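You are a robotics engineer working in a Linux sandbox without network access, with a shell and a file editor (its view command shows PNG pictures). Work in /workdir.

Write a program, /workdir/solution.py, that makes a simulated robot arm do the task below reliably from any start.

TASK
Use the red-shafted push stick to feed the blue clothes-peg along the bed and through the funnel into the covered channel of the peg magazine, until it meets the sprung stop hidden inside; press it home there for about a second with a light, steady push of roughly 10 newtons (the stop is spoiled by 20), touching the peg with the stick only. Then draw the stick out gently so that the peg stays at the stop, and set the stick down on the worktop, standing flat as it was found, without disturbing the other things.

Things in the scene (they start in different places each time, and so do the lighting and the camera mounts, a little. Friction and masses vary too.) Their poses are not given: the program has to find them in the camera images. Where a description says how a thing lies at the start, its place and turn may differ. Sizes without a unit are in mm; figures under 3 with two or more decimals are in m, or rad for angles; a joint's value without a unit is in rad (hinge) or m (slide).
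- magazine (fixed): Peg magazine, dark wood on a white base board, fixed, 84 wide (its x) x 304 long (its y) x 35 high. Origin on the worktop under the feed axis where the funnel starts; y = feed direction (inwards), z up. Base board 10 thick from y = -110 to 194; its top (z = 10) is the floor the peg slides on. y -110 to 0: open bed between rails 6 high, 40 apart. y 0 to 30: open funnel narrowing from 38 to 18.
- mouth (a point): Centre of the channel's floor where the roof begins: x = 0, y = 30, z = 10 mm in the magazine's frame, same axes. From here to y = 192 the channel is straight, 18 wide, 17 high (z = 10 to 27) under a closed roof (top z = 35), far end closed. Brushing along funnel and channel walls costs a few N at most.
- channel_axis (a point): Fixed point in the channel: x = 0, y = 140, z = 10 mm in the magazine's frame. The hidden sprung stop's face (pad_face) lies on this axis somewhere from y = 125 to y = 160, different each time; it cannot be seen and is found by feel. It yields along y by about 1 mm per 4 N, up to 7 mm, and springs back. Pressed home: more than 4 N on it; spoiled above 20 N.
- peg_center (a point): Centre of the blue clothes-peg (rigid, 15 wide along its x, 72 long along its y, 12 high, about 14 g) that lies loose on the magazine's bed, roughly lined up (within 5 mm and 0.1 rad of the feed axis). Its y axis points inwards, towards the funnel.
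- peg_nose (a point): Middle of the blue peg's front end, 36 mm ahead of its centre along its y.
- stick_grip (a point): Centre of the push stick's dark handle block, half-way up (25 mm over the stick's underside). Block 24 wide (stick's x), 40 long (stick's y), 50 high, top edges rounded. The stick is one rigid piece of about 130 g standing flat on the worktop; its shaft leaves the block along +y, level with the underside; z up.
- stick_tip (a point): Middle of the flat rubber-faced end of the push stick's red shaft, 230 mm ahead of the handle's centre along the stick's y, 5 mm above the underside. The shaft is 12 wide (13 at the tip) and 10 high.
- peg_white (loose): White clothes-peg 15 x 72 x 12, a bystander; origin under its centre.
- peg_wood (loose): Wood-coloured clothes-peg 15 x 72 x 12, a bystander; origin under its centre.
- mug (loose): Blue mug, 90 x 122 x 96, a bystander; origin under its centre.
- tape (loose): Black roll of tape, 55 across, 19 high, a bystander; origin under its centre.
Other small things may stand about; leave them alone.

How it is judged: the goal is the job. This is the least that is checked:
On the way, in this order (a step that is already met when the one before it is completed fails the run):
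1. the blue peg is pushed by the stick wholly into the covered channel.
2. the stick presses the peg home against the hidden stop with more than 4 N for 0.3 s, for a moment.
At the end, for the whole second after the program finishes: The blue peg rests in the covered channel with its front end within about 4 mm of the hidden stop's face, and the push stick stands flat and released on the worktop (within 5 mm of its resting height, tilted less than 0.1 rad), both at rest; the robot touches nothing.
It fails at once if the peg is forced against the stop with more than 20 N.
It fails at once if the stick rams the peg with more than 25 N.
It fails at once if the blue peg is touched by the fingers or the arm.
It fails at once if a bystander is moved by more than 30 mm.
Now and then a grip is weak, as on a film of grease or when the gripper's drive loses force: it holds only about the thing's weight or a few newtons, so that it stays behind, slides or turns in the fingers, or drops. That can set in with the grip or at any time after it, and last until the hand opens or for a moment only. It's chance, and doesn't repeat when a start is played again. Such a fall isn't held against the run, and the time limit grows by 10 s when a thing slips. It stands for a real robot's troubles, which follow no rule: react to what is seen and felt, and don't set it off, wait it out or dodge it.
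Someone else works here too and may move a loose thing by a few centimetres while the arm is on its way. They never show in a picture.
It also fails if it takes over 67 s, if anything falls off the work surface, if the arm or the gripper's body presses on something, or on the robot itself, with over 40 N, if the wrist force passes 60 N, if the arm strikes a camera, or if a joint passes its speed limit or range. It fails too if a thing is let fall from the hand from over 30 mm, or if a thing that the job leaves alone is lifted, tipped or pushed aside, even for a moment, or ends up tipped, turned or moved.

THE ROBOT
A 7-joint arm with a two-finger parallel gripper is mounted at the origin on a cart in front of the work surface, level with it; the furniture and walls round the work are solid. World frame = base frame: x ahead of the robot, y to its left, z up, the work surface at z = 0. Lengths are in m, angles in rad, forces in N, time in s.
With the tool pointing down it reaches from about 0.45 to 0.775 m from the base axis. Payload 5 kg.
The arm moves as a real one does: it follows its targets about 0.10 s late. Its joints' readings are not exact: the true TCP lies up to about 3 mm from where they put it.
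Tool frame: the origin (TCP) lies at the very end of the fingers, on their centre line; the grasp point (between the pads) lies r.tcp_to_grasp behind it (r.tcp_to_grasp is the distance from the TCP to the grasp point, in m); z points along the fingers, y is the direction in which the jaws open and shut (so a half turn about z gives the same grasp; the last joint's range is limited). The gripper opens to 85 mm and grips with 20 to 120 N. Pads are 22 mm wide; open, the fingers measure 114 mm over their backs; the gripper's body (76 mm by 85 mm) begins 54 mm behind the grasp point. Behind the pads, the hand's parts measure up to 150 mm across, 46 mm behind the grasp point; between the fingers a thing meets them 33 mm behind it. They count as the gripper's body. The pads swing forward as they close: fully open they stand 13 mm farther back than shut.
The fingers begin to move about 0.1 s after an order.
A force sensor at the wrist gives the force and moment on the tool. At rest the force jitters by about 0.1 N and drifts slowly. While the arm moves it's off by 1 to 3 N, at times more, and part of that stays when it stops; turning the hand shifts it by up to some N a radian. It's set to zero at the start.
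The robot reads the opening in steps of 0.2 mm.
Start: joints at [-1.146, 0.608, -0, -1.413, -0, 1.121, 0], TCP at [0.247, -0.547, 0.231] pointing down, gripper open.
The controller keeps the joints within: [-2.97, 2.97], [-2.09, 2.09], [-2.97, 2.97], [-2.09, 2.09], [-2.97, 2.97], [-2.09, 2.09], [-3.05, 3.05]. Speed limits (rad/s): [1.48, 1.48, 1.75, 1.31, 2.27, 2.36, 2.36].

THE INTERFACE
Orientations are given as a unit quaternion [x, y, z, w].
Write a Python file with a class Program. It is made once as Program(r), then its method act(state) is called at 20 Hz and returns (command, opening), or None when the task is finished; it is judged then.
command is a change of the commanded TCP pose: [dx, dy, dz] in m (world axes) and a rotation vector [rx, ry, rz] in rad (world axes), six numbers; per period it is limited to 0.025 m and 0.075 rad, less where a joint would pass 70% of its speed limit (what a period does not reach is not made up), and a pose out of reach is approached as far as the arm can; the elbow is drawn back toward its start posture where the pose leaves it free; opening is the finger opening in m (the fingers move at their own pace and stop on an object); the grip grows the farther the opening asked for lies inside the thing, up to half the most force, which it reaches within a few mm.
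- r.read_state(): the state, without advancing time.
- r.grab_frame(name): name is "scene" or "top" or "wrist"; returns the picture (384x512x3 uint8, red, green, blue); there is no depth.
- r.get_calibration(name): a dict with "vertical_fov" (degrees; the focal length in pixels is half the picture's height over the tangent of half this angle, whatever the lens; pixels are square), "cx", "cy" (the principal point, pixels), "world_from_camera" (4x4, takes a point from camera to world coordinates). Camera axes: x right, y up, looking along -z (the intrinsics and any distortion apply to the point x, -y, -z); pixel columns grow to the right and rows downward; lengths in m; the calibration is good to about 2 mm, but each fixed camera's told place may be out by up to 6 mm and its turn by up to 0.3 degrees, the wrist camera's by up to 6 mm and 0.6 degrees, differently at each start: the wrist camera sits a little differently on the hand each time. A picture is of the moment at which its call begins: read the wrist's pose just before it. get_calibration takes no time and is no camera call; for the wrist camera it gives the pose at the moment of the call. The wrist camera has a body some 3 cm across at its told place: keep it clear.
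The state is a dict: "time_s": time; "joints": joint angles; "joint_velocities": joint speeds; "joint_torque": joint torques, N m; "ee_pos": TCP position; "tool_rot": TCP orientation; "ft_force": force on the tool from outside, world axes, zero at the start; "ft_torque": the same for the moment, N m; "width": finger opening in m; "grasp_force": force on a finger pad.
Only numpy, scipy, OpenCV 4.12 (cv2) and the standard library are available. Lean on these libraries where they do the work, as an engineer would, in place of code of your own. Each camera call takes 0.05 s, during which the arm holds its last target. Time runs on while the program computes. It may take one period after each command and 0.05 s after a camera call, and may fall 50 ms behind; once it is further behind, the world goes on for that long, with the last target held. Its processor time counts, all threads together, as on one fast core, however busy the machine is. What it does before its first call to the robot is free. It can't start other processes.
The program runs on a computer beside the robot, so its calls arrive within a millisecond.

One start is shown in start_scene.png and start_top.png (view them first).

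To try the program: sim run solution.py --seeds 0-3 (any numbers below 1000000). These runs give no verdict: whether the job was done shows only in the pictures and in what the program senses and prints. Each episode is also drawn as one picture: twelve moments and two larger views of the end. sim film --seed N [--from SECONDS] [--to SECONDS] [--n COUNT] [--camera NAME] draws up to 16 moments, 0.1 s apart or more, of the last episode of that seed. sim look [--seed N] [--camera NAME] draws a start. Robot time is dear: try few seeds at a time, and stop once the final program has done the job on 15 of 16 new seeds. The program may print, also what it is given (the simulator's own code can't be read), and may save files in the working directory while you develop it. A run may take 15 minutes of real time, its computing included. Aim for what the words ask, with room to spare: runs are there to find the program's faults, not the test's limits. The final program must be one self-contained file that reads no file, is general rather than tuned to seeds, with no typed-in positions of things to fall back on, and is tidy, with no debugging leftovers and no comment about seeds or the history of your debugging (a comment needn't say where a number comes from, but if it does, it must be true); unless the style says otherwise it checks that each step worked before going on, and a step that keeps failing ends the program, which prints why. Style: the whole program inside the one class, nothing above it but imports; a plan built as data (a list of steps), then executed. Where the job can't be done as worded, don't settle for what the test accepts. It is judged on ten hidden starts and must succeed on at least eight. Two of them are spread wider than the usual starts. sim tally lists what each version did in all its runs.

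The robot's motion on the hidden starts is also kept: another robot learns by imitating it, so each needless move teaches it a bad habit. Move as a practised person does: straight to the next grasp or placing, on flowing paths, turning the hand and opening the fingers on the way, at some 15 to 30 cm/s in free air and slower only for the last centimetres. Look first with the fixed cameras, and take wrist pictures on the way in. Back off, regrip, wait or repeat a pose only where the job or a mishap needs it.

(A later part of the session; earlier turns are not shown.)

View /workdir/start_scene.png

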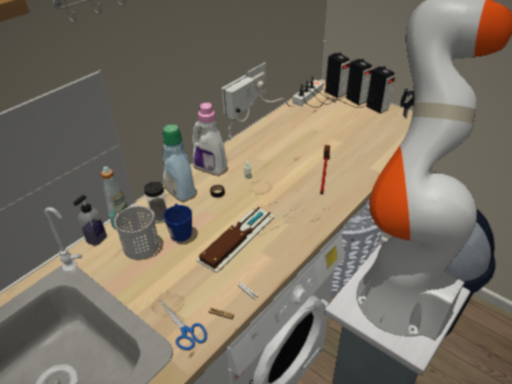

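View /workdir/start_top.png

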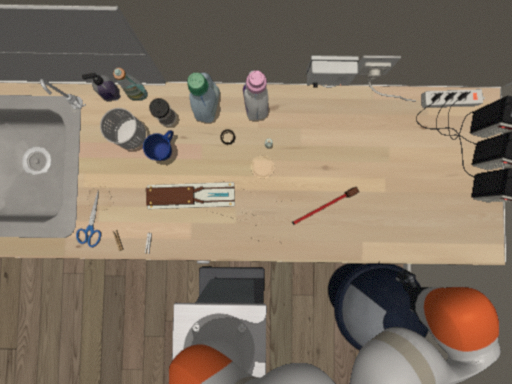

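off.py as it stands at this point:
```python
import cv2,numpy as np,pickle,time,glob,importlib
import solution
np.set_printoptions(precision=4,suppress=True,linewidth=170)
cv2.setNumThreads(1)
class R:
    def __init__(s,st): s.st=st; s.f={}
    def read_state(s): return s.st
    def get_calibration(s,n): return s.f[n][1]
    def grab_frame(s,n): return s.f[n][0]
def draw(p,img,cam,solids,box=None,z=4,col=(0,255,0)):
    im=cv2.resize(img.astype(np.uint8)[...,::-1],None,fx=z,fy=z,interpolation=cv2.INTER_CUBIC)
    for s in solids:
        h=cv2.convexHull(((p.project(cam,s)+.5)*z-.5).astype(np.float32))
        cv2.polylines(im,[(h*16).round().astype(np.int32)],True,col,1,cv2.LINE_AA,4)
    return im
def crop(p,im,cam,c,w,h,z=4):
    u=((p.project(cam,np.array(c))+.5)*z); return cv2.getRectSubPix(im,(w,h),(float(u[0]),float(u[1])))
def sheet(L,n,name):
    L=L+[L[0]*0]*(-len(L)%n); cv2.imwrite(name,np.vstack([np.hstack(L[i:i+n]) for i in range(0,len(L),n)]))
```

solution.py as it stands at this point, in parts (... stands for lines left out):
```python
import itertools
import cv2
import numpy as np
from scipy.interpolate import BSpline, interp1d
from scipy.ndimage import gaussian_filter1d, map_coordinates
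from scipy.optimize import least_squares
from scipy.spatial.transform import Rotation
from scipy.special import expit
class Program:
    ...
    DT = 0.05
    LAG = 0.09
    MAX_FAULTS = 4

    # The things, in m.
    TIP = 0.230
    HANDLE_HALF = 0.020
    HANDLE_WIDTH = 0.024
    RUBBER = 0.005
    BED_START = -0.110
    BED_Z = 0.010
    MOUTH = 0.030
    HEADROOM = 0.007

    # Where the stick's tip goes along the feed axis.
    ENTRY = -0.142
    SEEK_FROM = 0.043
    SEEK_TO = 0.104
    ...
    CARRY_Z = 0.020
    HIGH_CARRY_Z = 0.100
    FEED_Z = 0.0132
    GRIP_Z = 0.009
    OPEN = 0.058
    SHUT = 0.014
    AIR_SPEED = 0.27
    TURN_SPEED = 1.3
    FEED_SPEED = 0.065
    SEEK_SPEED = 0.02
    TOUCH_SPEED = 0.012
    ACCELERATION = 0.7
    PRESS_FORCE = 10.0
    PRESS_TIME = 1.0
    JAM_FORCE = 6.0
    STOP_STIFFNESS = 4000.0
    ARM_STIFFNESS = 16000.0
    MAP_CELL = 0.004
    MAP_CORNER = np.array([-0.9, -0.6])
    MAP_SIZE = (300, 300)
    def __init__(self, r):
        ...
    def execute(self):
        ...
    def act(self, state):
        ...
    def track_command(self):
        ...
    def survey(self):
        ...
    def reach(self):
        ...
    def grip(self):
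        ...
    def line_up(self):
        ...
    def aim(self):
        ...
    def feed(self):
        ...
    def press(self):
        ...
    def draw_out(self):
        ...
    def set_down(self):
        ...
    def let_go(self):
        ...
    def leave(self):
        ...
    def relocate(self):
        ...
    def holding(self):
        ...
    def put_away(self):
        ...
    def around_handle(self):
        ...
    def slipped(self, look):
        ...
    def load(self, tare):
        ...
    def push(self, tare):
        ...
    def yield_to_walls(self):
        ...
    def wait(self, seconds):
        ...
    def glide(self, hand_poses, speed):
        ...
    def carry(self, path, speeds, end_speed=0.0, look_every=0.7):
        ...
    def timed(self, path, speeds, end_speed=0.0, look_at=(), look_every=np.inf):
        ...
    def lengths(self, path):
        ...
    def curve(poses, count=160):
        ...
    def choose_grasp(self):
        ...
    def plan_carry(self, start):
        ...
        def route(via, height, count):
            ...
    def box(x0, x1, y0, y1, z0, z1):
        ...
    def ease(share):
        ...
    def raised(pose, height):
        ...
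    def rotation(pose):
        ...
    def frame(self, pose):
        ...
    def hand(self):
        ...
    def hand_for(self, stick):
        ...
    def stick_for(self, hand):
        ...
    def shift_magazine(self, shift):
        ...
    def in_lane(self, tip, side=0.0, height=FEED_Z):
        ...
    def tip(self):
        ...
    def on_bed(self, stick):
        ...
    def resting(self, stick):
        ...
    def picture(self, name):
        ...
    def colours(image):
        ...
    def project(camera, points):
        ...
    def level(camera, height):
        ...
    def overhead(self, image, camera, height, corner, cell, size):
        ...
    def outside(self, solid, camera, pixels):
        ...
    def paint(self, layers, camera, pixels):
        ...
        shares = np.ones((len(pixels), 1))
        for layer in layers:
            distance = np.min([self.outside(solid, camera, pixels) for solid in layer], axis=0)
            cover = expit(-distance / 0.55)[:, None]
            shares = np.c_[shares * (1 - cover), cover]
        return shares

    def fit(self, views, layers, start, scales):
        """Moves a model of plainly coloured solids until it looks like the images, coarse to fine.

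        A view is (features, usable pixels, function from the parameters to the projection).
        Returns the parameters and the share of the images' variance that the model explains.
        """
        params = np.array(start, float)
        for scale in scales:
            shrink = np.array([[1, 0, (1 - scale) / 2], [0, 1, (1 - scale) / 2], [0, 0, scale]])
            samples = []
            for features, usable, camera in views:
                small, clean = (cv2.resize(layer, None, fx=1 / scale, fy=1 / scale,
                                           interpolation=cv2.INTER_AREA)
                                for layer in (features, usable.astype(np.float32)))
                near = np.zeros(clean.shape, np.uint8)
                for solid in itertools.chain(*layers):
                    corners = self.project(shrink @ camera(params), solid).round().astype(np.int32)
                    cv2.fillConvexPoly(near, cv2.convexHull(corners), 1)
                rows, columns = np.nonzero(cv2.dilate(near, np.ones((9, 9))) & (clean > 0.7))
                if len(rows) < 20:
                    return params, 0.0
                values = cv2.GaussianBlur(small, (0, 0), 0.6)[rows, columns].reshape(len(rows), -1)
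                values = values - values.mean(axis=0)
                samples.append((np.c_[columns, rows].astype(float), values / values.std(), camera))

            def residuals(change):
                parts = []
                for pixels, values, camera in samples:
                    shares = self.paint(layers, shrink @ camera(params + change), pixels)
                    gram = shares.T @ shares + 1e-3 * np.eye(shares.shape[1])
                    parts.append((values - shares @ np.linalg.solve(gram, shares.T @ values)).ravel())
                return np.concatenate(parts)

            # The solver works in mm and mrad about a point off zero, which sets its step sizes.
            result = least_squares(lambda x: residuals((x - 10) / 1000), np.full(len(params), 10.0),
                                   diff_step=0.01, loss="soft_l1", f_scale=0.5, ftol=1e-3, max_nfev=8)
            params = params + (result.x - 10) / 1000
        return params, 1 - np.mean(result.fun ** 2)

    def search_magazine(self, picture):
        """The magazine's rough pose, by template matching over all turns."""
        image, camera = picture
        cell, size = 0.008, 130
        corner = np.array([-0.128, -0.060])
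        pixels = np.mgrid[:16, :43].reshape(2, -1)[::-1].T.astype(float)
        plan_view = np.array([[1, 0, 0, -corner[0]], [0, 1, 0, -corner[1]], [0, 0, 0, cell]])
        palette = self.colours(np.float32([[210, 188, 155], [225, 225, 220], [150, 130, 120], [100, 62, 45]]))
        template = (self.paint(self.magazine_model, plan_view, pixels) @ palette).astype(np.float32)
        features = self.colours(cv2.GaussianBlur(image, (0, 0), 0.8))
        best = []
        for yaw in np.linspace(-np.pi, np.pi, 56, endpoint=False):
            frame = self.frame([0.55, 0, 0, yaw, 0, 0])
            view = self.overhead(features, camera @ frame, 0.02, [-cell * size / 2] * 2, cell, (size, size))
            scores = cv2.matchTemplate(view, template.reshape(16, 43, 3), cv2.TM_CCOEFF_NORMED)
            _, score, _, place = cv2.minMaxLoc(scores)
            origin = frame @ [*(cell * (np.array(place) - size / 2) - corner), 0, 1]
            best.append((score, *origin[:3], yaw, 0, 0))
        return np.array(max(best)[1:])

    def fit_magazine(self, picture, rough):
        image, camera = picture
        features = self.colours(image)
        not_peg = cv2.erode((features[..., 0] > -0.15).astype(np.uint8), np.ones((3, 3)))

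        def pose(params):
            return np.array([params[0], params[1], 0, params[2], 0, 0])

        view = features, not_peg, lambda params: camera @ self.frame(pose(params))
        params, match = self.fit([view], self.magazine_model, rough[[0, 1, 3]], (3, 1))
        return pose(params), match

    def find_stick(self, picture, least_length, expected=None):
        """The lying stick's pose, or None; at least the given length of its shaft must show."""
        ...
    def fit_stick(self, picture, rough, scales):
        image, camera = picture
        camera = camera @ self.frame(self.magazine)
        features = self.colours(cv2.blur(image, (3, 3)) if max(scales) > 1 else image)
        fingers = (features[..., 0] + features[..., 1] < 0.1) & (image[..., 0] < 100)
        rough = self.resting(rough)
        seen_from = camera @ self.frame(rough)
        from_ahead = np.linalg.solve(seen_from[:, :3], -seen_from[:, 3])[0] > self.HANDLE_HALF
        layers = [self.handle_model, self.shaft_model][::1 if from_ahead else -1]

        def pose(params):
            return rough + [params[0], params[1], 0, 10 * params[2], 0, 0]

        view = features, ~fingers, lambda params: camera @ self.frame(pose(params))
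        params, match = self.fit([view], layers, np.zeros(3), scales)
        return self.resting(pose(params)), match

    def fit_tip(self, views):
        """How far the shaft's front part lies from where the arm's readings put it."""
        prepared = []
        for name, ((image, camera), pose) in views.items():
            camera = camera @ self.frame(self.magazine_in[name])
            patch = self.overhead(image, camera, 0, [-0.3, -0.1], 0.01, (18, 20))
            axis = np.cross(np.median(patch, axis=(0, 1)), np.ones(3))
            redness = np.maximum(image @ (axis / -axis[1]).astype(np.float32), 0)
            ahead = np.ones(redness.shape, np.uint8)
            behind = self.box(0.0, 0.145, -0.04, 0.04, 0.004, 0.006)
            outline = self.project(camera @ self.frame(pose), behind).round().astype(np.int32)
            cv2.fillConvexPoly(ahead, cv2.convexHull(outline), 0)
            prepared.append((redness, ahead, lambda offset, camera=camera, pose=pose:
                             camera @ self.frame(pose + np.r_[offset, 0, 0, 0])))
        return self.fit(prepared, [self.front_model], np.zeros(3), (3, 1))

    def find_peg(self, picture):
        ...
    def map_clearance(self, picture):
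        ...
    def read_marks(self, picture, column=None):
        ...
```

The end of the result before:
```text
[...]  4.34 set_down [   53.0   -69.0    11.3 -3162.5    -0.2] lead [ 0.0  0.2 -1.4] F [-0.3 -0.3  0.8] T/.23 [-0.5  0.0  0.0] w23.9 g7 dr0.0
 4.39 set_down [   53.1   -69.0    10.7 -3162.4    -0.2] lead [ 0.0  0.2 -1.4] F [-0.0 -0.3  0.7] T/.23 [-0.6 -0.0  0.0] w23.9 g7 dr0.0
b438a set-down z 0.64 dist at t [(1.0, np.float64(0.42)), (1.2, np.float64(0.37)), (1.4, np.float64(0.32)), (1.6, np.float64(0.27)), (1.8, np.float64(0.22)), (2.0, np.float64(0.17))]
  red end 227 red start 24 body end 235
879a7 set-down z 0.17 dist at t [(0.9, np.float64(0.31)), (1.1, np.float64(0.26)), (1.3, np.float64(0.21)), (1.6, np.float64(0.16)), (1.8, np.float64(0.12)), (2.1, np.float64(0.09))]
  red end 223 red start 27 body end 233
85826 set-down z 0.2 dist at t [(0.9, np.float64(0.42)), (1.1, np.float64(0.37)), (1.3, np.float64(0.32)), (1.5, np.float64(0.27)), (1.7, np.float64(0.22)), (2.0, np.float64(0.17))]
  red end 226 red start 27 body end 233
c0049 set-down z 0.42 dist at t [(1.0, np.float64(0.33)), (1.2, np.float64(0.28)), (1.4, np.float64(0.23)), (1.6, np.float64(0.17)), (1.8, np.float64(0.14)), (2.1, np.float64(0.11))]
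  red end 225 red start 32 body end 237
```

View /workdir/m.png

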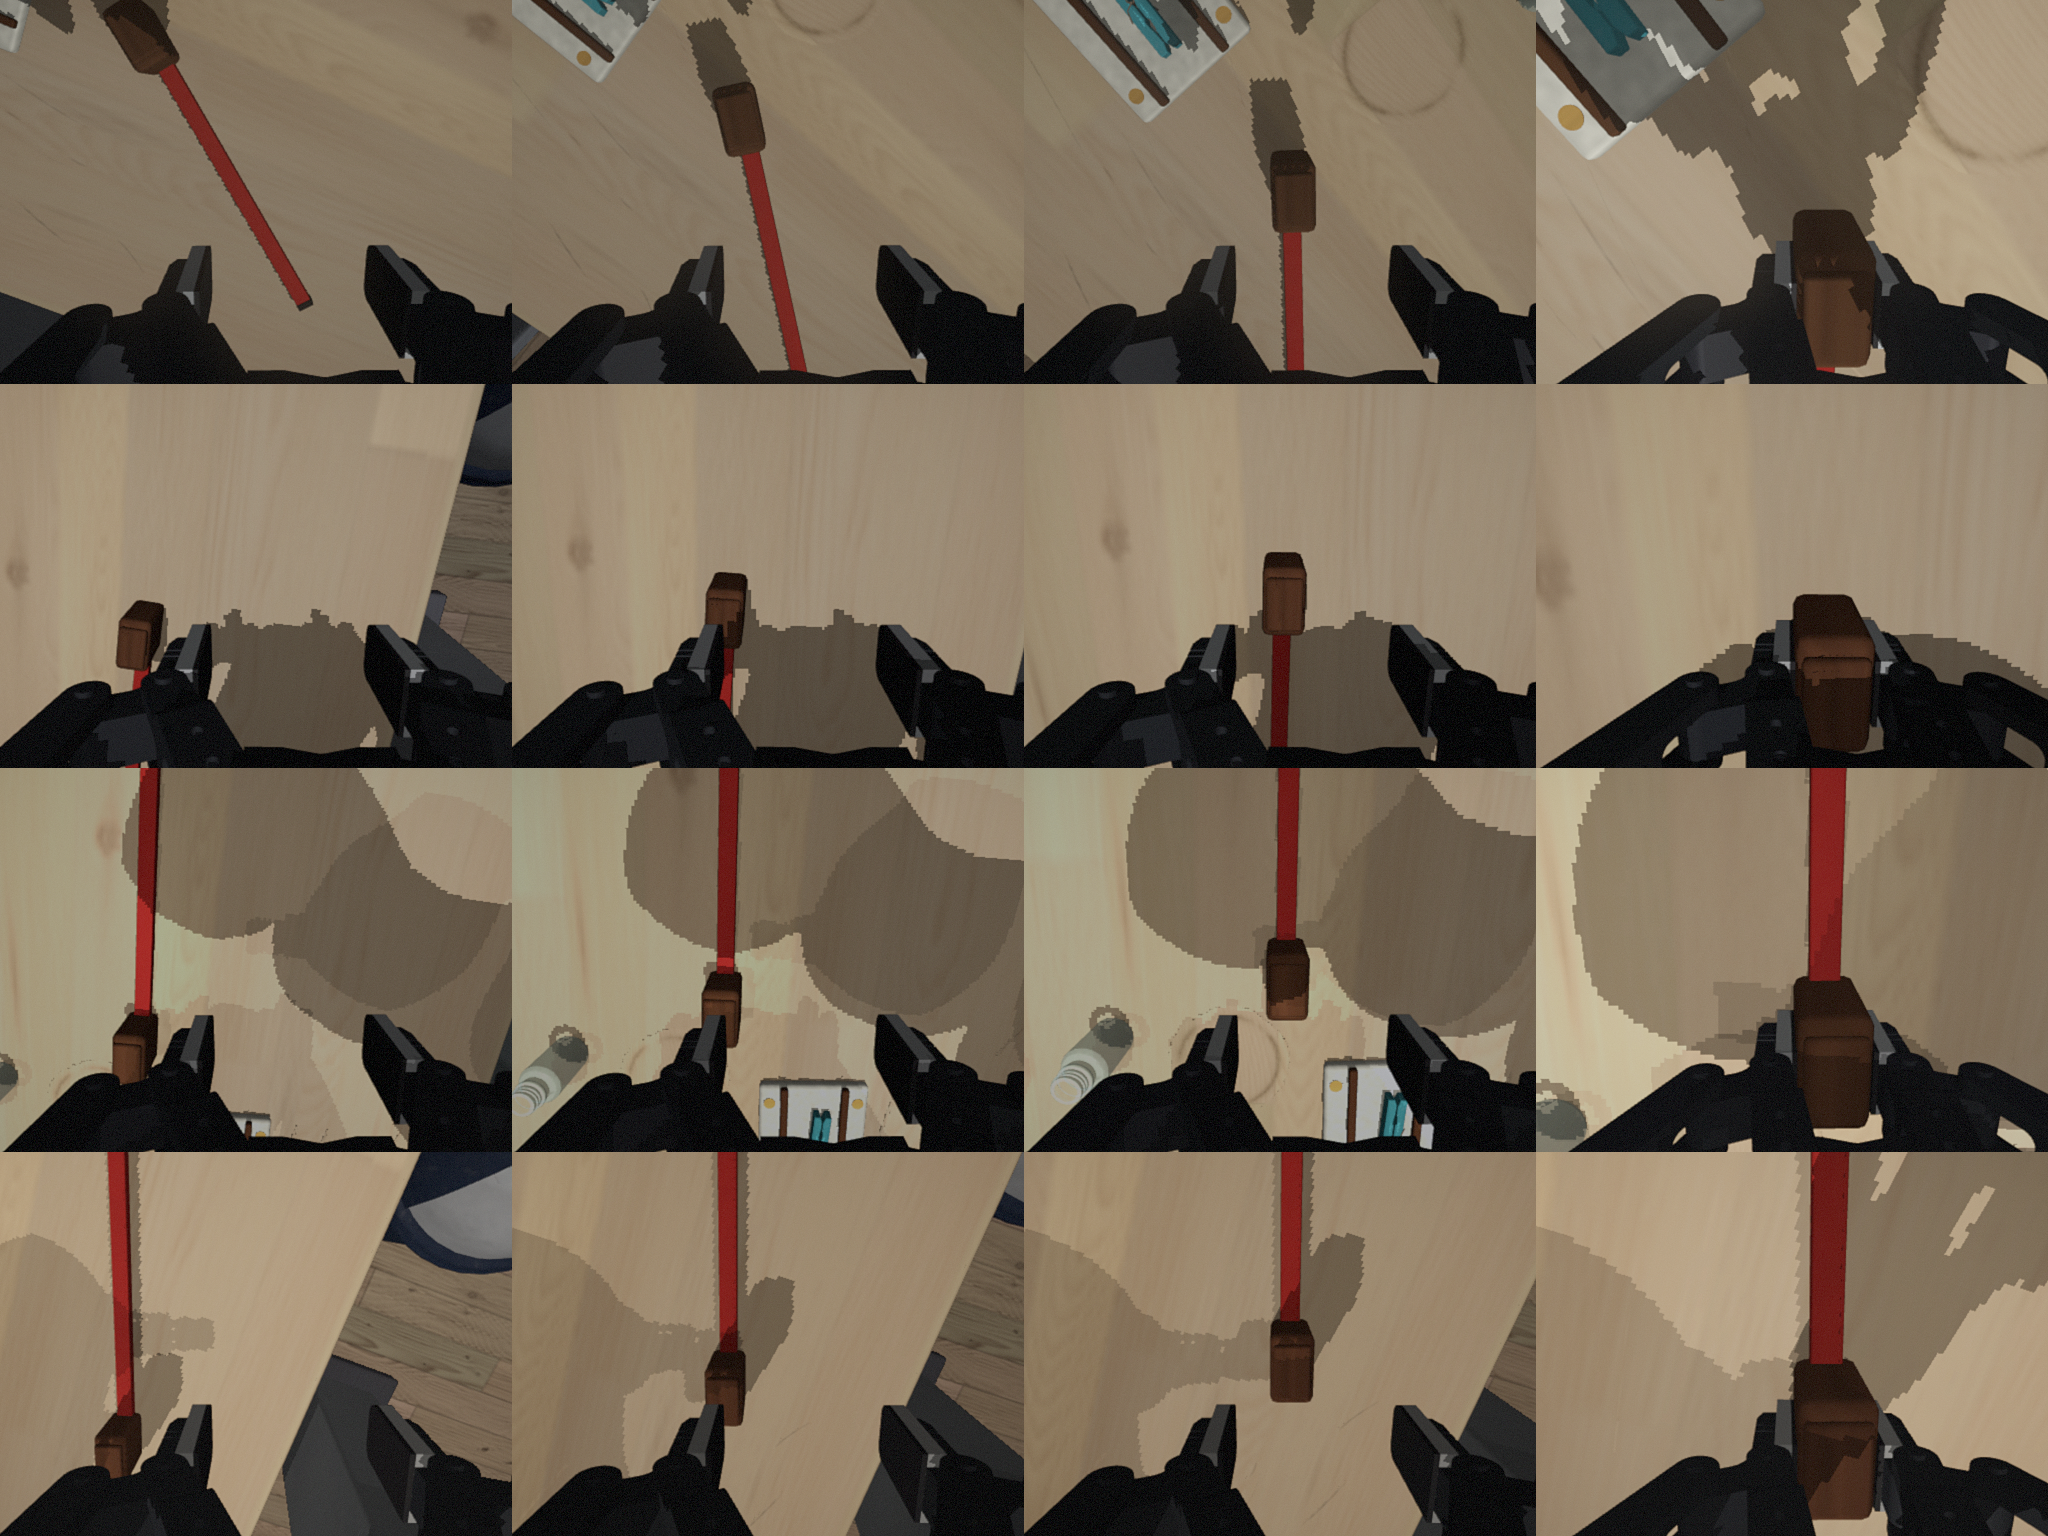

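```bash
cd /workdir; cat > t4.py <<'E'
from off import *
import sys
A=[]
for k in sys.argv[1:]:
    d=pickle.load(open(f'd/r_{k}.pkl','rb')); L=d['log']
    r=R(L[0]['st']); p=solution.Program(r)
    g=lambda q:(q['img'].astype(np.float32),q['cam'])
    top,scene=g(d['pics'][0]),g(d['pics'][1])
    pose,m=p.fit_magazine(top,p.search_magazine(top)); ps,m2=p.fit_magazine(scene,pose); p.magazine=pose.copy(); p.magazine_in=dict(top=pose,scene=ps)
    Q=[q for q in d['pics'] if q['tag'] in('aim','touch','feed') and q['name']!='wrist'][:2]; p.turn=Q[0]['turn']
    views={q['name']:(g(q),p.stick_for(q['hand'])) for q in Q}
    o,mm=p.fit_tip(views)
    P=[l for l in L if l['tag']=='press'][-1]
    print(k,round(m,2),round(m2,2),'dyaw %.3f'%(ps-pose)[3],o*1e3,round(mm,2),'true z',d['extra'],'tip at press %.1f'%((p.stick_for(P['cmd'])[0]+o[0])*1e3+229),[p.fit_tip({n:views[n]})[0][0].round(4) for n in views])
    for n in views:
        cam=views[n][0][1]@p.frame(p.magazine_in[n]); c2=cam@p.frame(views[n][1]+np.r_[o,0,0,0])
        solids=sum(p.magazine_model,[])+[(np.c_[p.front_model[0],np.ones(8)]@p.frame(views[n][1]+np.r_[o,0,0,0]).T)[:,:3]]
        A.append(crop(p,draw(p,views[n][0][0],cam,solids,z=7),cam,[-.03,0,0],1000,450,7))
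sheet(A,2,'m.png')
E
python3 t4.py b438a 879a7 85826 c0049
```

View /workdir/m.png

```text
b438a 0.88 0.85 dyaw -0.003 [-12.45     3.8428  -1.8173] 0.94 true z -6.276135756371273e-05 tip at press 50.6 [np.float64(-0.0247), np.float64(-0.0523)]
879a7 0.93 0.86 dyaw -0.013 [ 6.0298 -1.6525  0.1111] 0.91 true z -0.0005328239888766333 tip at press 86.0 [np.float64(0.0127), np.float64(-0.0363)]
85826 0.93 0.85 dyaw -0.005 [-0.6766  6.1463  2.1451] 0.97 true z 0.0016071444843507258 tip at press 86.3 [np.float64(-0.0203), np.float64(-0.0641)]
c0049 0.92 0.89 dyaw -0.004 [-0.803   3.5722  3.0195] 0.96 true z 0.0009937889255377391 tip at press 83.2 [np.float64(0.0214), np.float64(-0.0573)]
```

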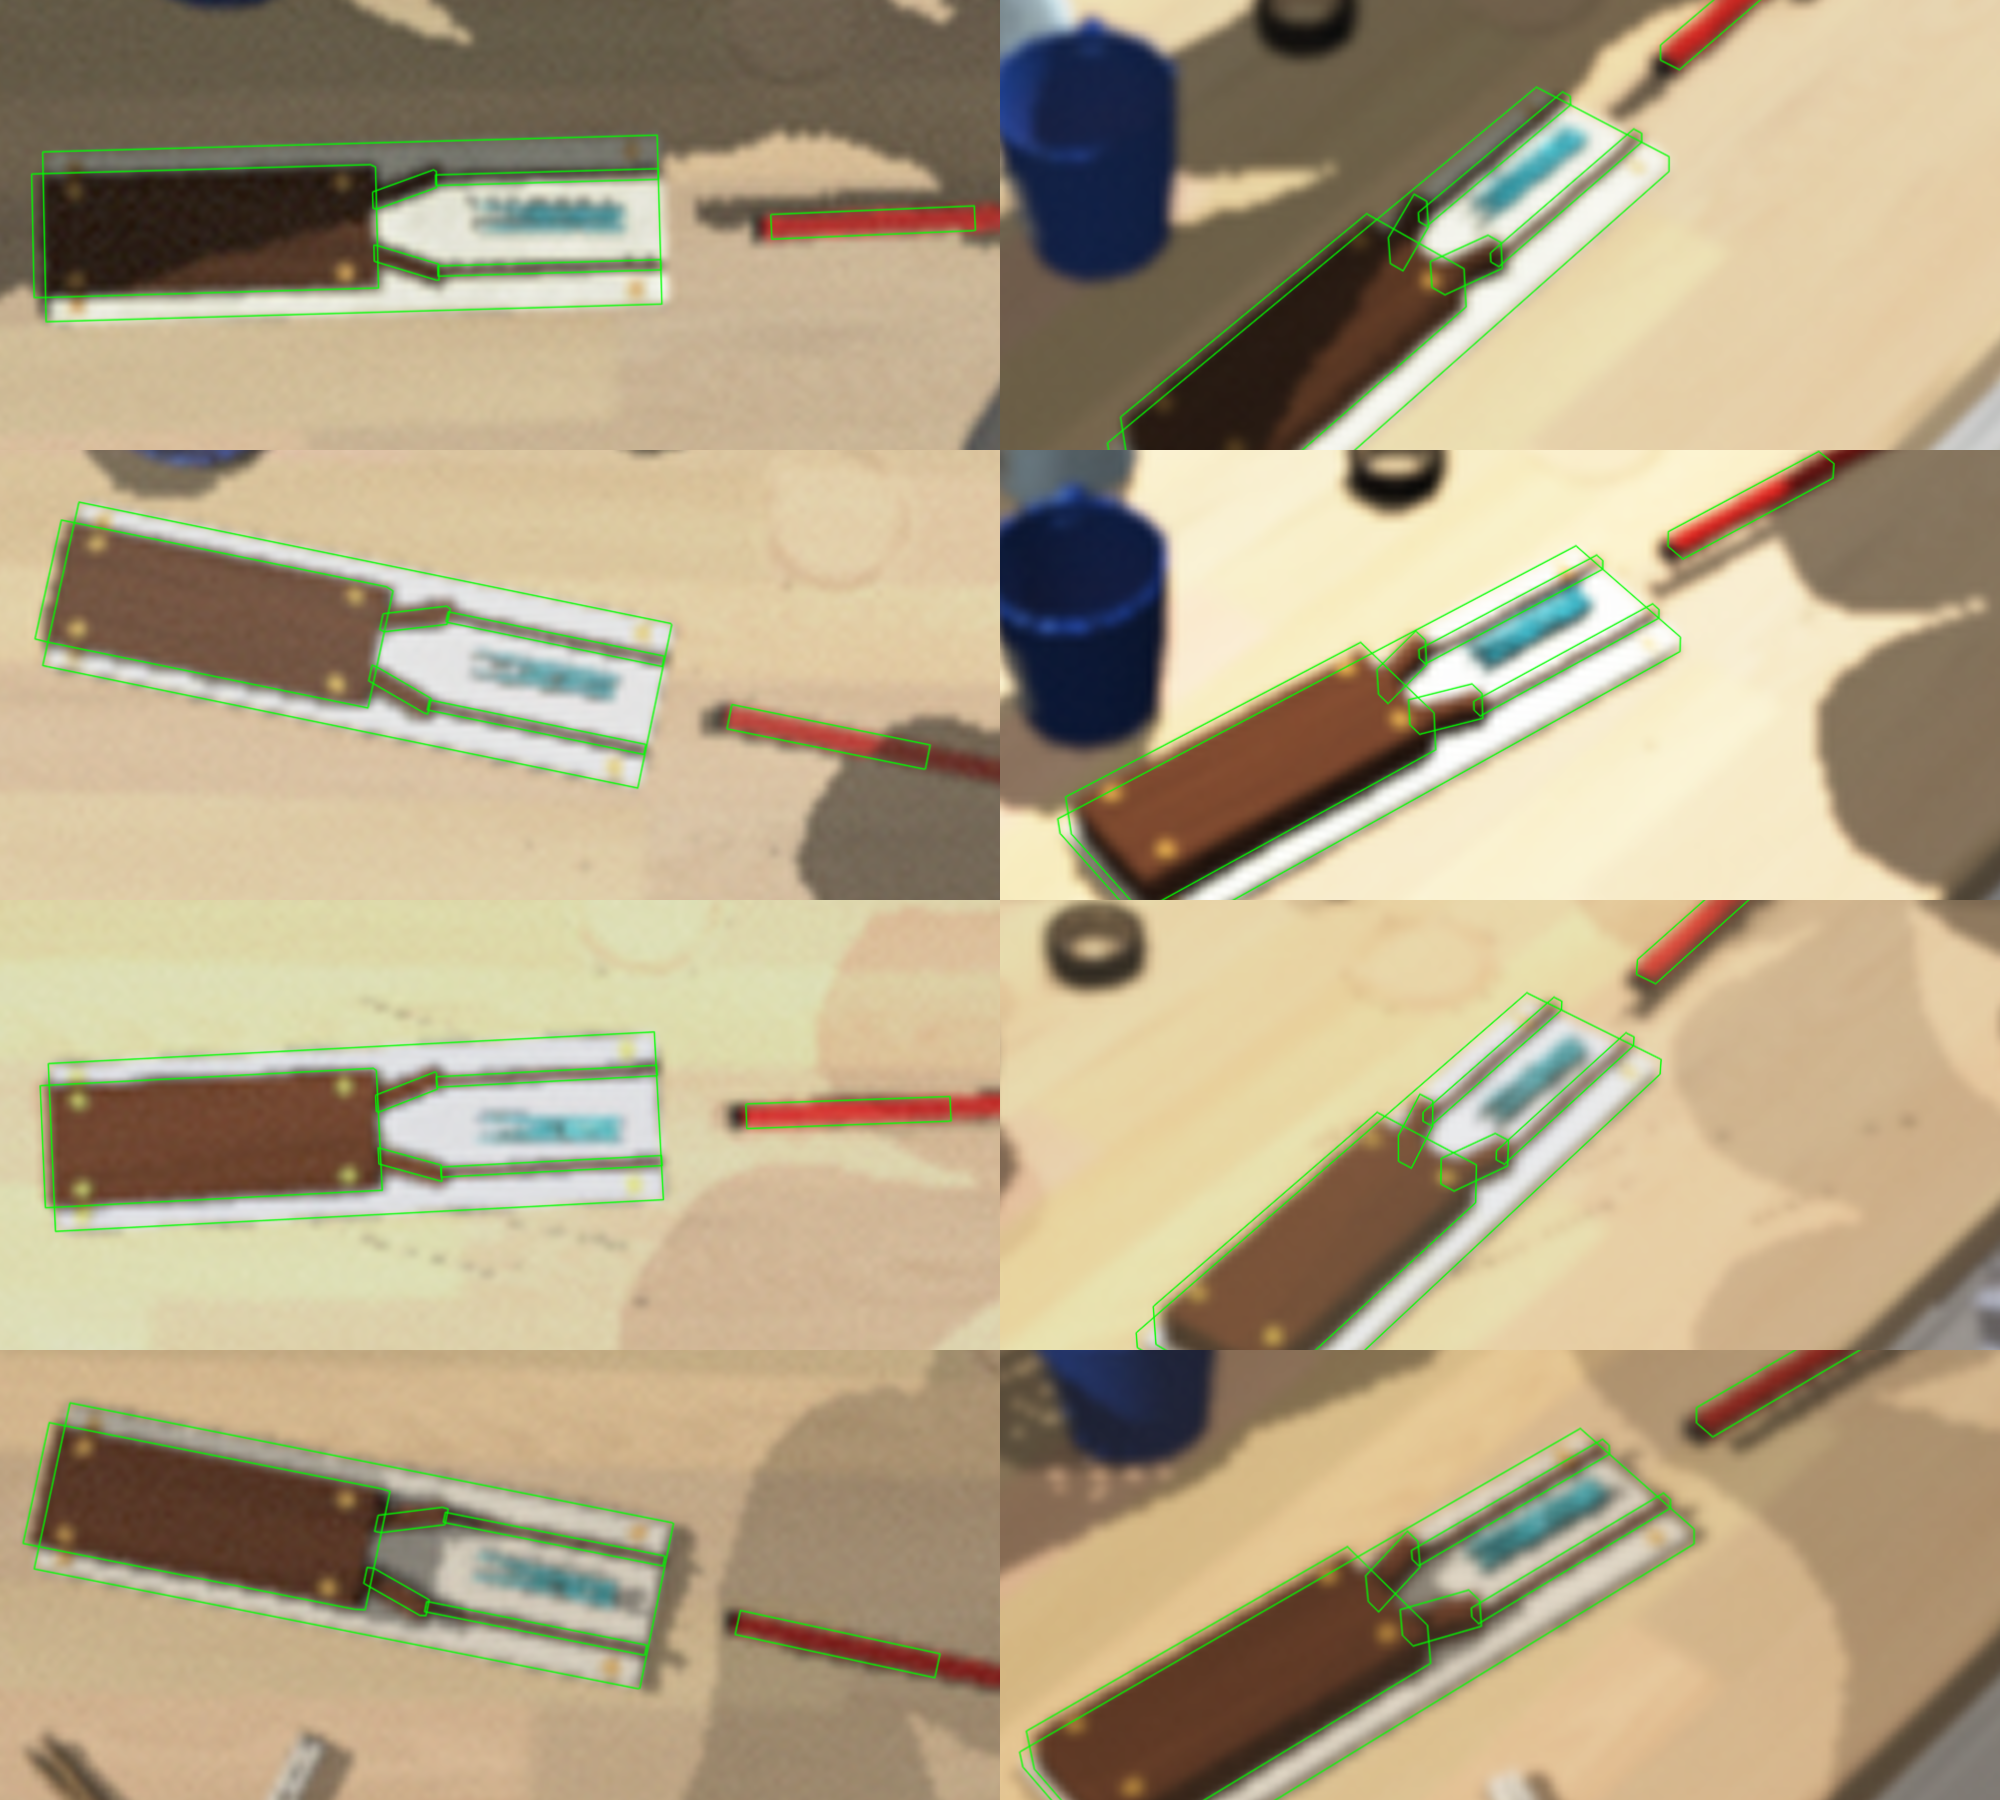

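```bash
cd /workdir; python3 - <<'E'
s=open('solution.py').read()
a=s.index("    def fit(self"); b=s.index("    def search_magazine")
s=s[:a]+'''    def fit(self, views, layers, start, scales, compare):
        """Moves a model of plainly coloured solids until it looks like the images, coarse to fine.

        A view is (image, usable pixels, function from the parameters to the projection); model
        and image are compared in the features that `compare` makes of their colours.
        Returns the parameters and the share of the features' variance that the model explains.
        """
        params = np.array(start, float)
        for scale in scales:
            shrink = np.array([[1, 0, (1 - scale) / 2], [0, 1, (1 - scale) / 2], [0, 0, scale]])
            samples = []
            for image, usable, camera in views:
                small, clean = (cv2.resize(layer, None, fx=1 / scale, fy=1 / scale,
                                           interpolation=cv2.INTER_AREA)
                                for layer in (image, usable.astype(np.float32)))
                near = np.zeros(clean.shape, np.uint8)
                for solid in itertools.chain(*layers):
                    corners = self.project(shrink @ camera(params), solid).round().astype(np.int32)
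                    cv2.fillConvexPoly(near, cv2.convexHull(corners), 1)
                rows, columns = np.nonzero(cv2.dilate(near, np.ones((9, 9))) & (clean > 0.7))
                if len(rows) < 20:
                    return params, 0.0
                values = cv2.GaussianBlur(small, (0, 0), 0.6)[rows, columns].reshape(len(rows), -1)
                features = compare(values)
                spread = np.sqrt(features.var(axis=0).mean()) + 1e-6
                samples.append((np.c_[columns, rows].astype(float), values, features, spread, camera))

            def residuals(change):
                parts = []
                for pixels, values, features, spread, camera in samples:
                    shares = self.paint(layers, shrink @ camera(params + change), pixels)
                    gram = shares.T @ shares + 1e-3 * np.eye(shares.shape[1])
                    palette = np.maximum(np.linalg.solve(gram, shares.T @ values), 0)
                    parts.append((features - compare(shares @ palette)).ravel() / spread)
                return np.concatenate(parts)

            # The solver works in mm and mrad about a point off zero, which sets its step sizes.
            result = least_squares(lambda x: residuals((x - 10) / 1000), np.full(len(params), 10.0),
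                                   diff_step=0.01, loss="soft_l1", f_scale=0.5, ftol=1e-3, max_nfev=8)
            params = params + (result.x - 10) / 1000
        return params, 1 - np.mean(result.fun ** 2)

'''+s[b:]
s=s.replace("""        features = self.colours(image)
        not_peg = cv2.erode((features[..., 0] > -0.15).astype(np.uint8), np.ones((3, 3)))
""","""        not_peg = cv2.erode((image[..., 0] > 0.85 * image[..., 1]).astype(np.uint8), np.ones((3, 3)))
""")
s=s.replace("view = features, not_peg,","view = image, not_peg,").replace("rough[[0, 1, 3]], (3, 1))","rough[[0, 1, 3]], (3, 1), self.colours)")
s=s.replace("""        features = self.colours(cv2.blur(image, (3, 3)) if max(scales) > 1 else image)
        fingers = (features[..., 0] + features[..., 1] < 0.1) & (image[..., 0] < 100)
""","""        red, _, blue = cv2.split(cv2.blur(image, (3, 3)))
        fingers = (red < 1.1 * blue + 1) & (red < 100)
""")
s=s.replace("view = features, ~fingers,","view = image, ~fingers,").replace("np.zeros(3), scales)","np.zeros(3), scales, self.colours)")
s=s.replace("np.zeros(3), (3, 1))","np.zeros(3), (3, 1), np.asarray)")
s=s.replace("RUBBER = 0.005","RUBBER = 0.004")
open('solution.py','w').write(s)
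E
python3 t4.py b438a 879a7 85826 c0049; OMP_NUM_THREADS=1 python3 t2.py | cut -c1-170
```

View /workdir/m.png

```text
b438a 0.89 0.87 dyaw -0.002 [-13.994    3.8237  -1.683 ] 0.93 true z -6.276135756371273e-05 tip at press 49.8 [np.float64(-0.0281), np.float64(-0.0718)]
879a7 0.92 0.9 dyaw -0.013 [ 5.1823 -1.6521  0.7153] 0.91 true z -0.0005328239888766333 tip at press 86.0 [np.float64(0.0116), np.float64(-0.0289)]
85826 0.94 0.87 dyaw -0.004 [-1.8076  6.158   2.3725] 0.97 true z 0.0016071444843507258 tip at press 85.8 [np.float64(-0.022), np.float64(-0.0739)]
c0049 0.93 0.92 dyaw -0.002 [-2.1803  3.5987  3.0843] 0.96 true z 0.0009937889255377391 tip at press 82.7 [np.float64(0.0215), np.float64(-0.0529)]
survey 0.33565205200000003 {'top': array([0.474 , 0.0994, 0.    , 1.3525, 0.    , 0.    ]), 'scene': array([0.4613, 0.0978, 0.    , 1.3445, 0.    , 0.    ])} [-0.4782 -0.
app [-0.4856 -0.1308  0.      0.2126 -0.      0.    ] 0.029
app [-0.485  -0.1311  0.      0.2113 -0.      0.    ] 0.031
app [-0.4847 -0.1314  0.      0.2114 -0.      0.    ] 0.031
app [-0.4847 -0.1319  0.      0.21   -0.      0.    ] 0.042
close (np.float64(239.19866438117026), np.float64(36.15), np.int64(291)) 0.003
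lift (np.float64(239.19698798806672), np.float64(36.45), np.int64(291)) 0.001
   tip -0.118 [-7.5917  1.8106  2.1144] 0.96 0.034 0.00025905797101449454
carry (np.float64(239.26560536036268), np.float64(36.38333333333333), np.int64(291)) 0.002
   tip -0.053 [-6.9352  1.5441  2.7564] 0.95 0.03 0.002350442477876108
feed (np.float64(239.26691599585504), np.float64(36.43333333333333), np.int64(291)) 0.002
   tip -0.003 [-7.7603  1.2417  3.1086] 0.9 0.026 0.001857500000000005
feed (np.float64(239.3119883070221), np.float64(36.31666666666667), np.int64(291)) 0.001
   tip 0.037 [-7.9641  1.7696  2.2904] 0.9 0.027 None
feed (np.float64(239.36659042337806), np.float64(36.3), np.int64(291)) 0.001
press (np.float64(239.57088237200227), np.float64(36.25), np.int64(291)) 0.001
   tip 0.092 [32.93   -7.553   5.9877] 0.0 0.036 None
down (np.float64(239.24852817100611), np.float64(36.28333333333333), np.int64(291)) 0.001
survey 0.34169783499999995 {'top': array([0.5018, 0.0064, 0.    , 1.6058, 0.    , 0.    ]), 'scene': array([0.5084, 0.0085, 0.    , 1.6056, 0.    , 0.    ])} [-0.2837 -0.
app [-0.2566 -0.1155  0.      1.1317 -0.      0.    ] 0.037
app [-0.2567 -0.1154  0.      1.1301 -0.      0.    ] 0.034
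app [-0.2565 -0.1144  0.      1.1276 -0.      0.    ] 0.036
app None 0.006
  inplace [-0.2547 -0.111   0.      1.1164 -0.      0.    ] 0.9390134468259348 0.039572871000000065
close (np.float64(270.14172634710854), 0.0, np.int64(312)) 0.002
lift (np.float64(269.9970014969303), 0.0, np.int64(312)) 0.001
carry (np.float64(269.88237908171476), 0.0, np.int64(312)) 0.001
feed (np.float64(270.017349179584), 0.0, np.int64(312)) 0.001
feed (np.float64(271.5872402608181), 0.0, np.int64(312)) 0.001
feed (np.float64(272.8153066143793), 0.0, np.int64(312)) 0.001
press (np.float64(182.29202490994697), 0.0, np.int64(312)) 0.001
down (np.float64(163.88866245252407), 0.0, np.int64(312)) 0.001
```

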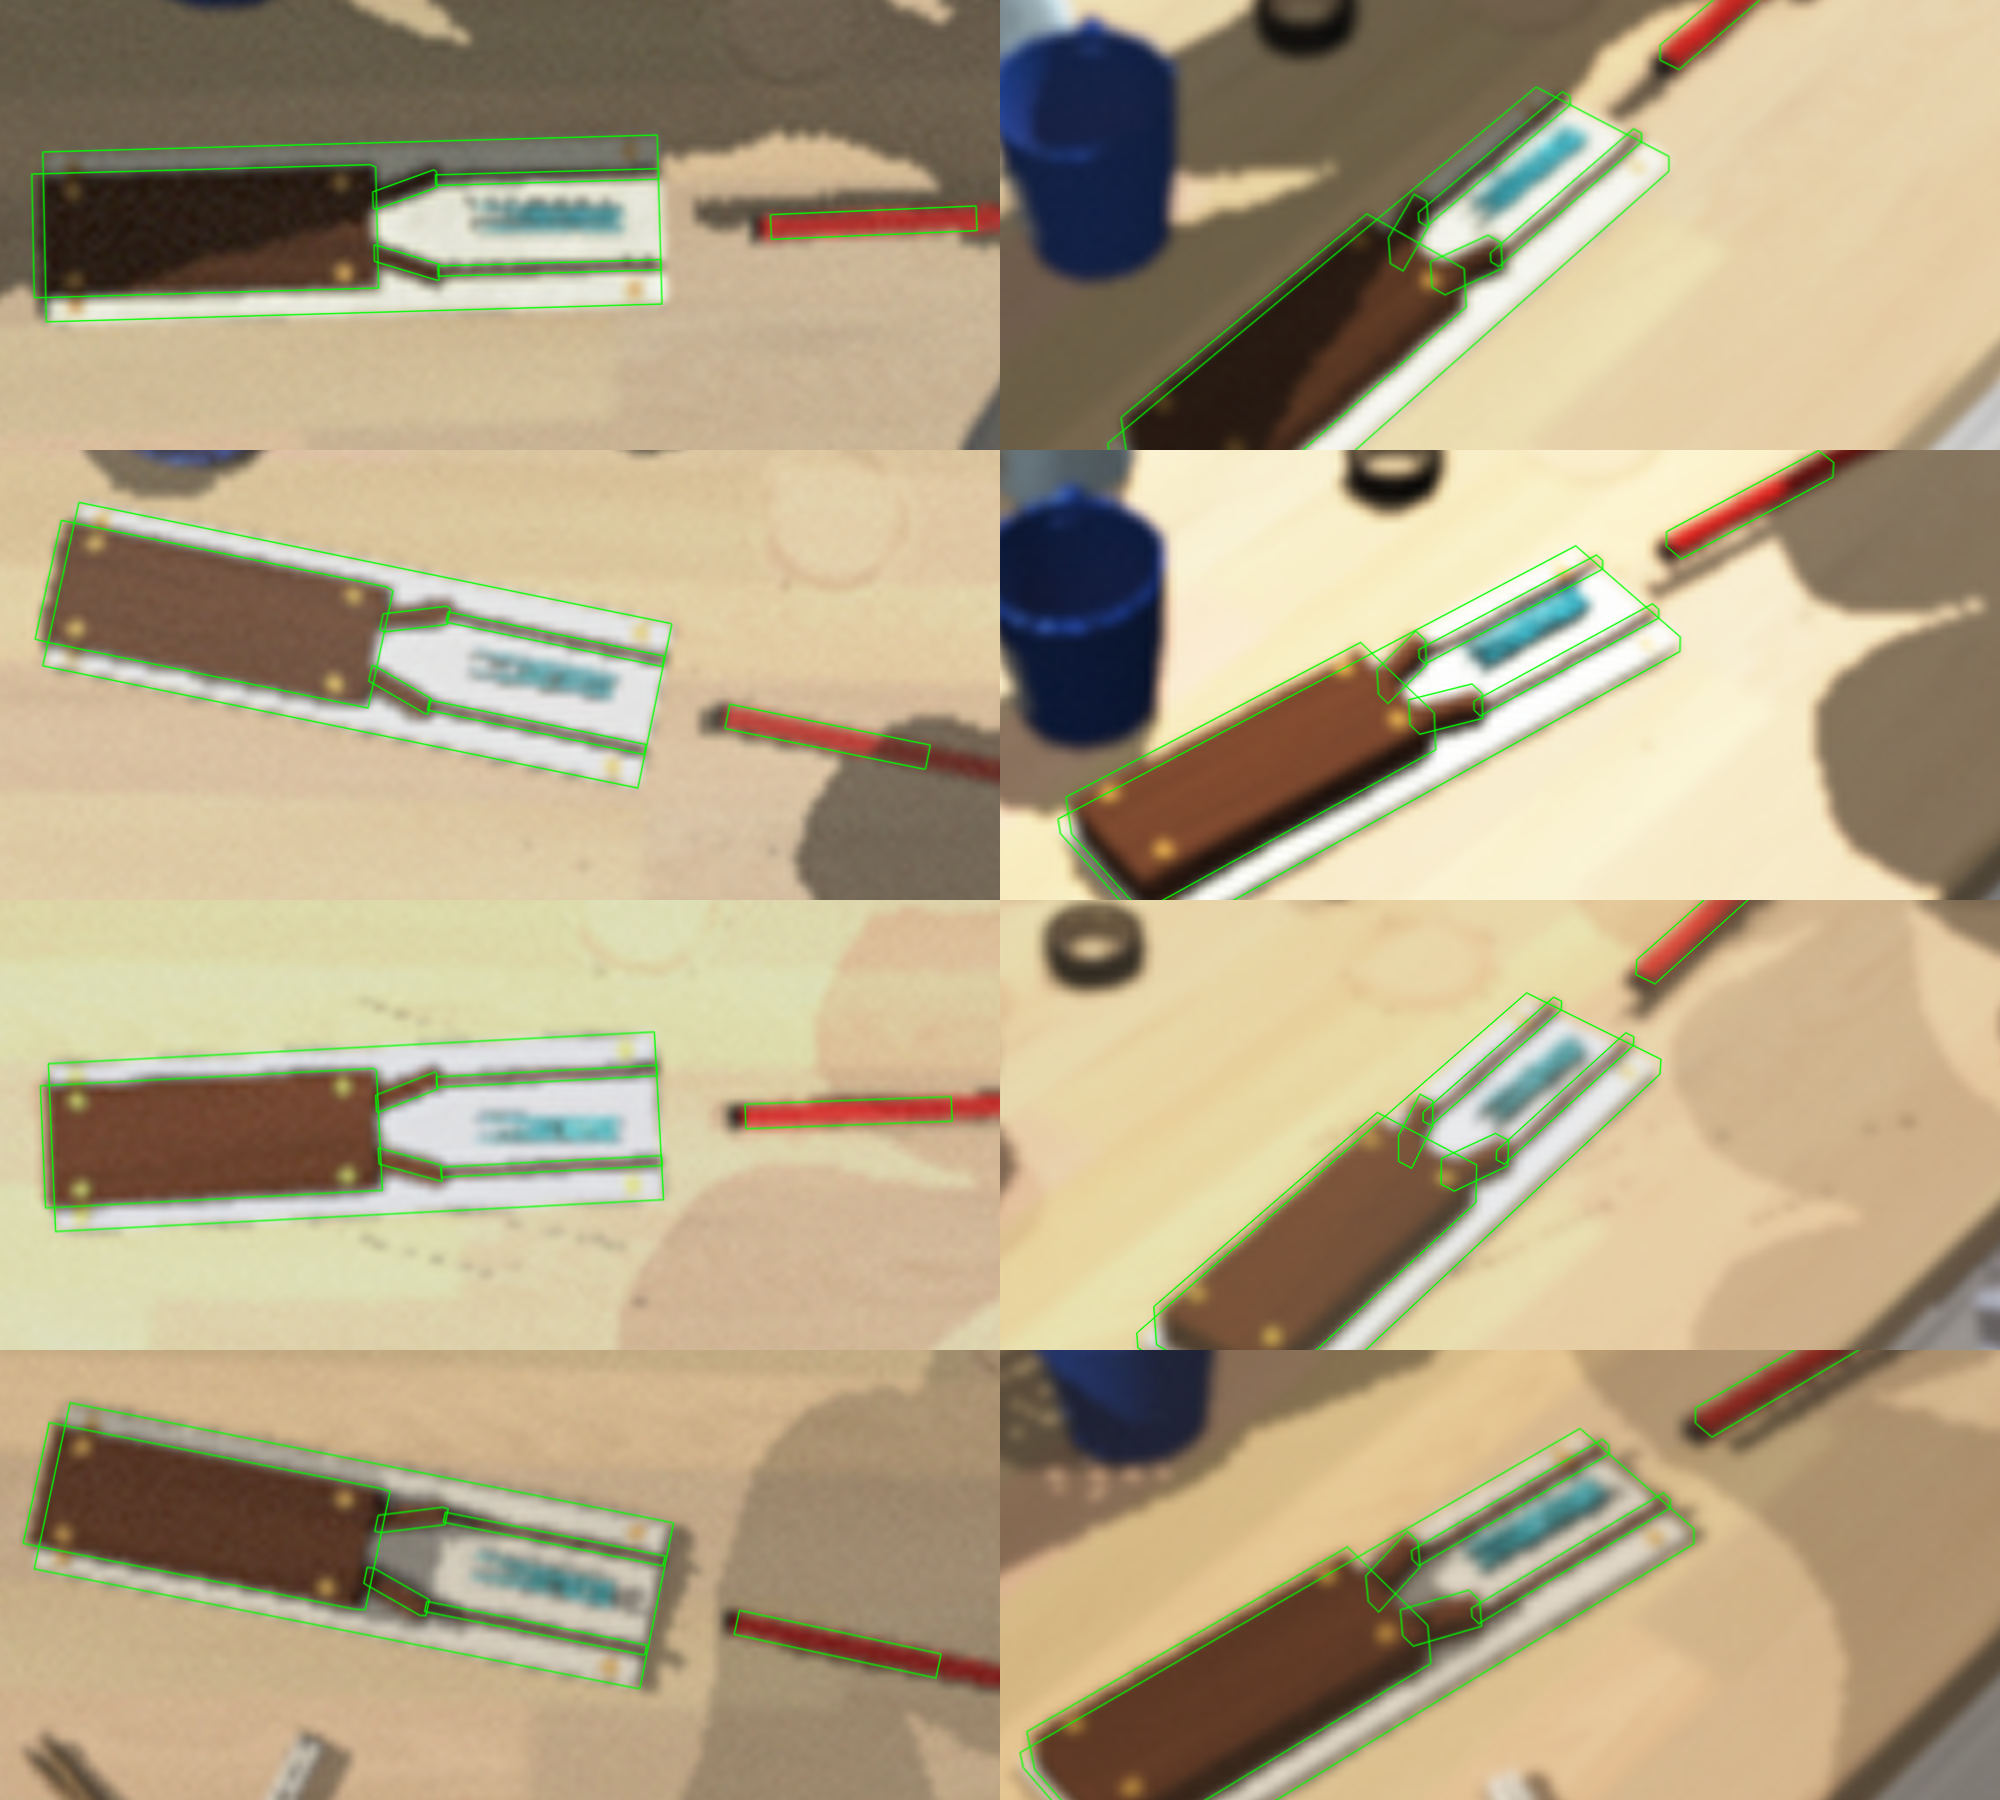

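```bash
cd /workdir; cat > t5.py <<'E'
from off import *
from scipy.optimize import minimize
V=[]
for k in ['b438a','879a7','85826','c0049']:
    d=pickle.load(open(f'd/r_{k}.pkl','rb')); p=solution.Program(R(d['log'][0]['st']))
    V+=[((q['img'].astype(np.float32),q['cam']),d['mag_in'][q['name']]) for q in d['pics'][:2]]
def model(x):
    rw,re,rs,fh,ft,rl,bw,bs,be,rh,f0=np.array(x)/1e3
    roof=[p.box(rs,re,-rw,rw,.01,rh)]
    fun=[np.array([[a,s*b,z] for z in (.01,fh) for a,b in ((f0,.019),(f0,.019+ft),(.03,.009),(.03,.009+ft))]) for s in(-1,1)]
    return [[p.box(bs,be,-bw,bw,0,.01)],[p.box(bs,0,s*.02,s*(.02+rl),.01,.016) for s in(-1,1)],fun+roof]
def score(x,show=False):
    p.magazine_model=model(x); o=[p.fit_magazine(v,g) for v,g in V]
    if show:
        for (q,m),(v,g) in zip(o,V): print((np.linalg.inv(p.frame(g))@np.r_[q[:3],1])[:2]*1e3,round((q-g)[3],4),round(m,3))
    return np.mean([m for _,m in o])
x=np.array([30,194,30,27,8,5,42,-110,194,35,0.]); names='rw re rs fh ft rl bw bs be rh f0'.split(); best=score(x)
for it in range(2):
  for i in (0,1,2,3,4,5,6,7,8,10):
    for d in (1,-1):
        while True:
            y=x.copy(); y[i]+=d*(2 if i==3 else 1); s=score(y)
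            if s>best+2e-4: best,x=s,y
            else: break
  print(dict(zip(names,x.tolist())),best)
score(x,True)
E
time OMP_NUM_THREADS=1 python3 t5.py
```

```text
{'rw': 29.0, 're': 191.0, 'rs': 30.0, 'fh': 27.0, 'ft': 10.0, 'rl': 5.0, 'bw': 42.0, 'bs': -110.0, 'be': 192.0, 'rh': 35.0, 'f0': 0.0} 0.9136271844342174
{'rw': 29.0, 're': 190.0, 'rs': 30.0, 'fh': 25.0, 'ft': 10.0, 'rl': 5.0, 'bw': 42.0, 'bs': -110.0, 'be': 192.0, 'rh': 35.0, 'f0': 0.0} 0.9146607601986187
[ 0.469  -0.0712] 0.0004 0.888
[1.2333 0.1771] 0.0025 0.898
[ 0.0323 -0.0139] 0.0001 0.92
[0.5596 0.2478] 0.0029 0.91
[ 0.7839 -0.1023] 0.0004 0.935
[0.7692 0.2498] 0.0029 0.899
[ 0.5987 -0.0867] 0.0006 0.935
[1.5592 0.0905] 0.0039 0.931

real	0m20.250s
user	0m18.952s
sys	0m1.276s
```

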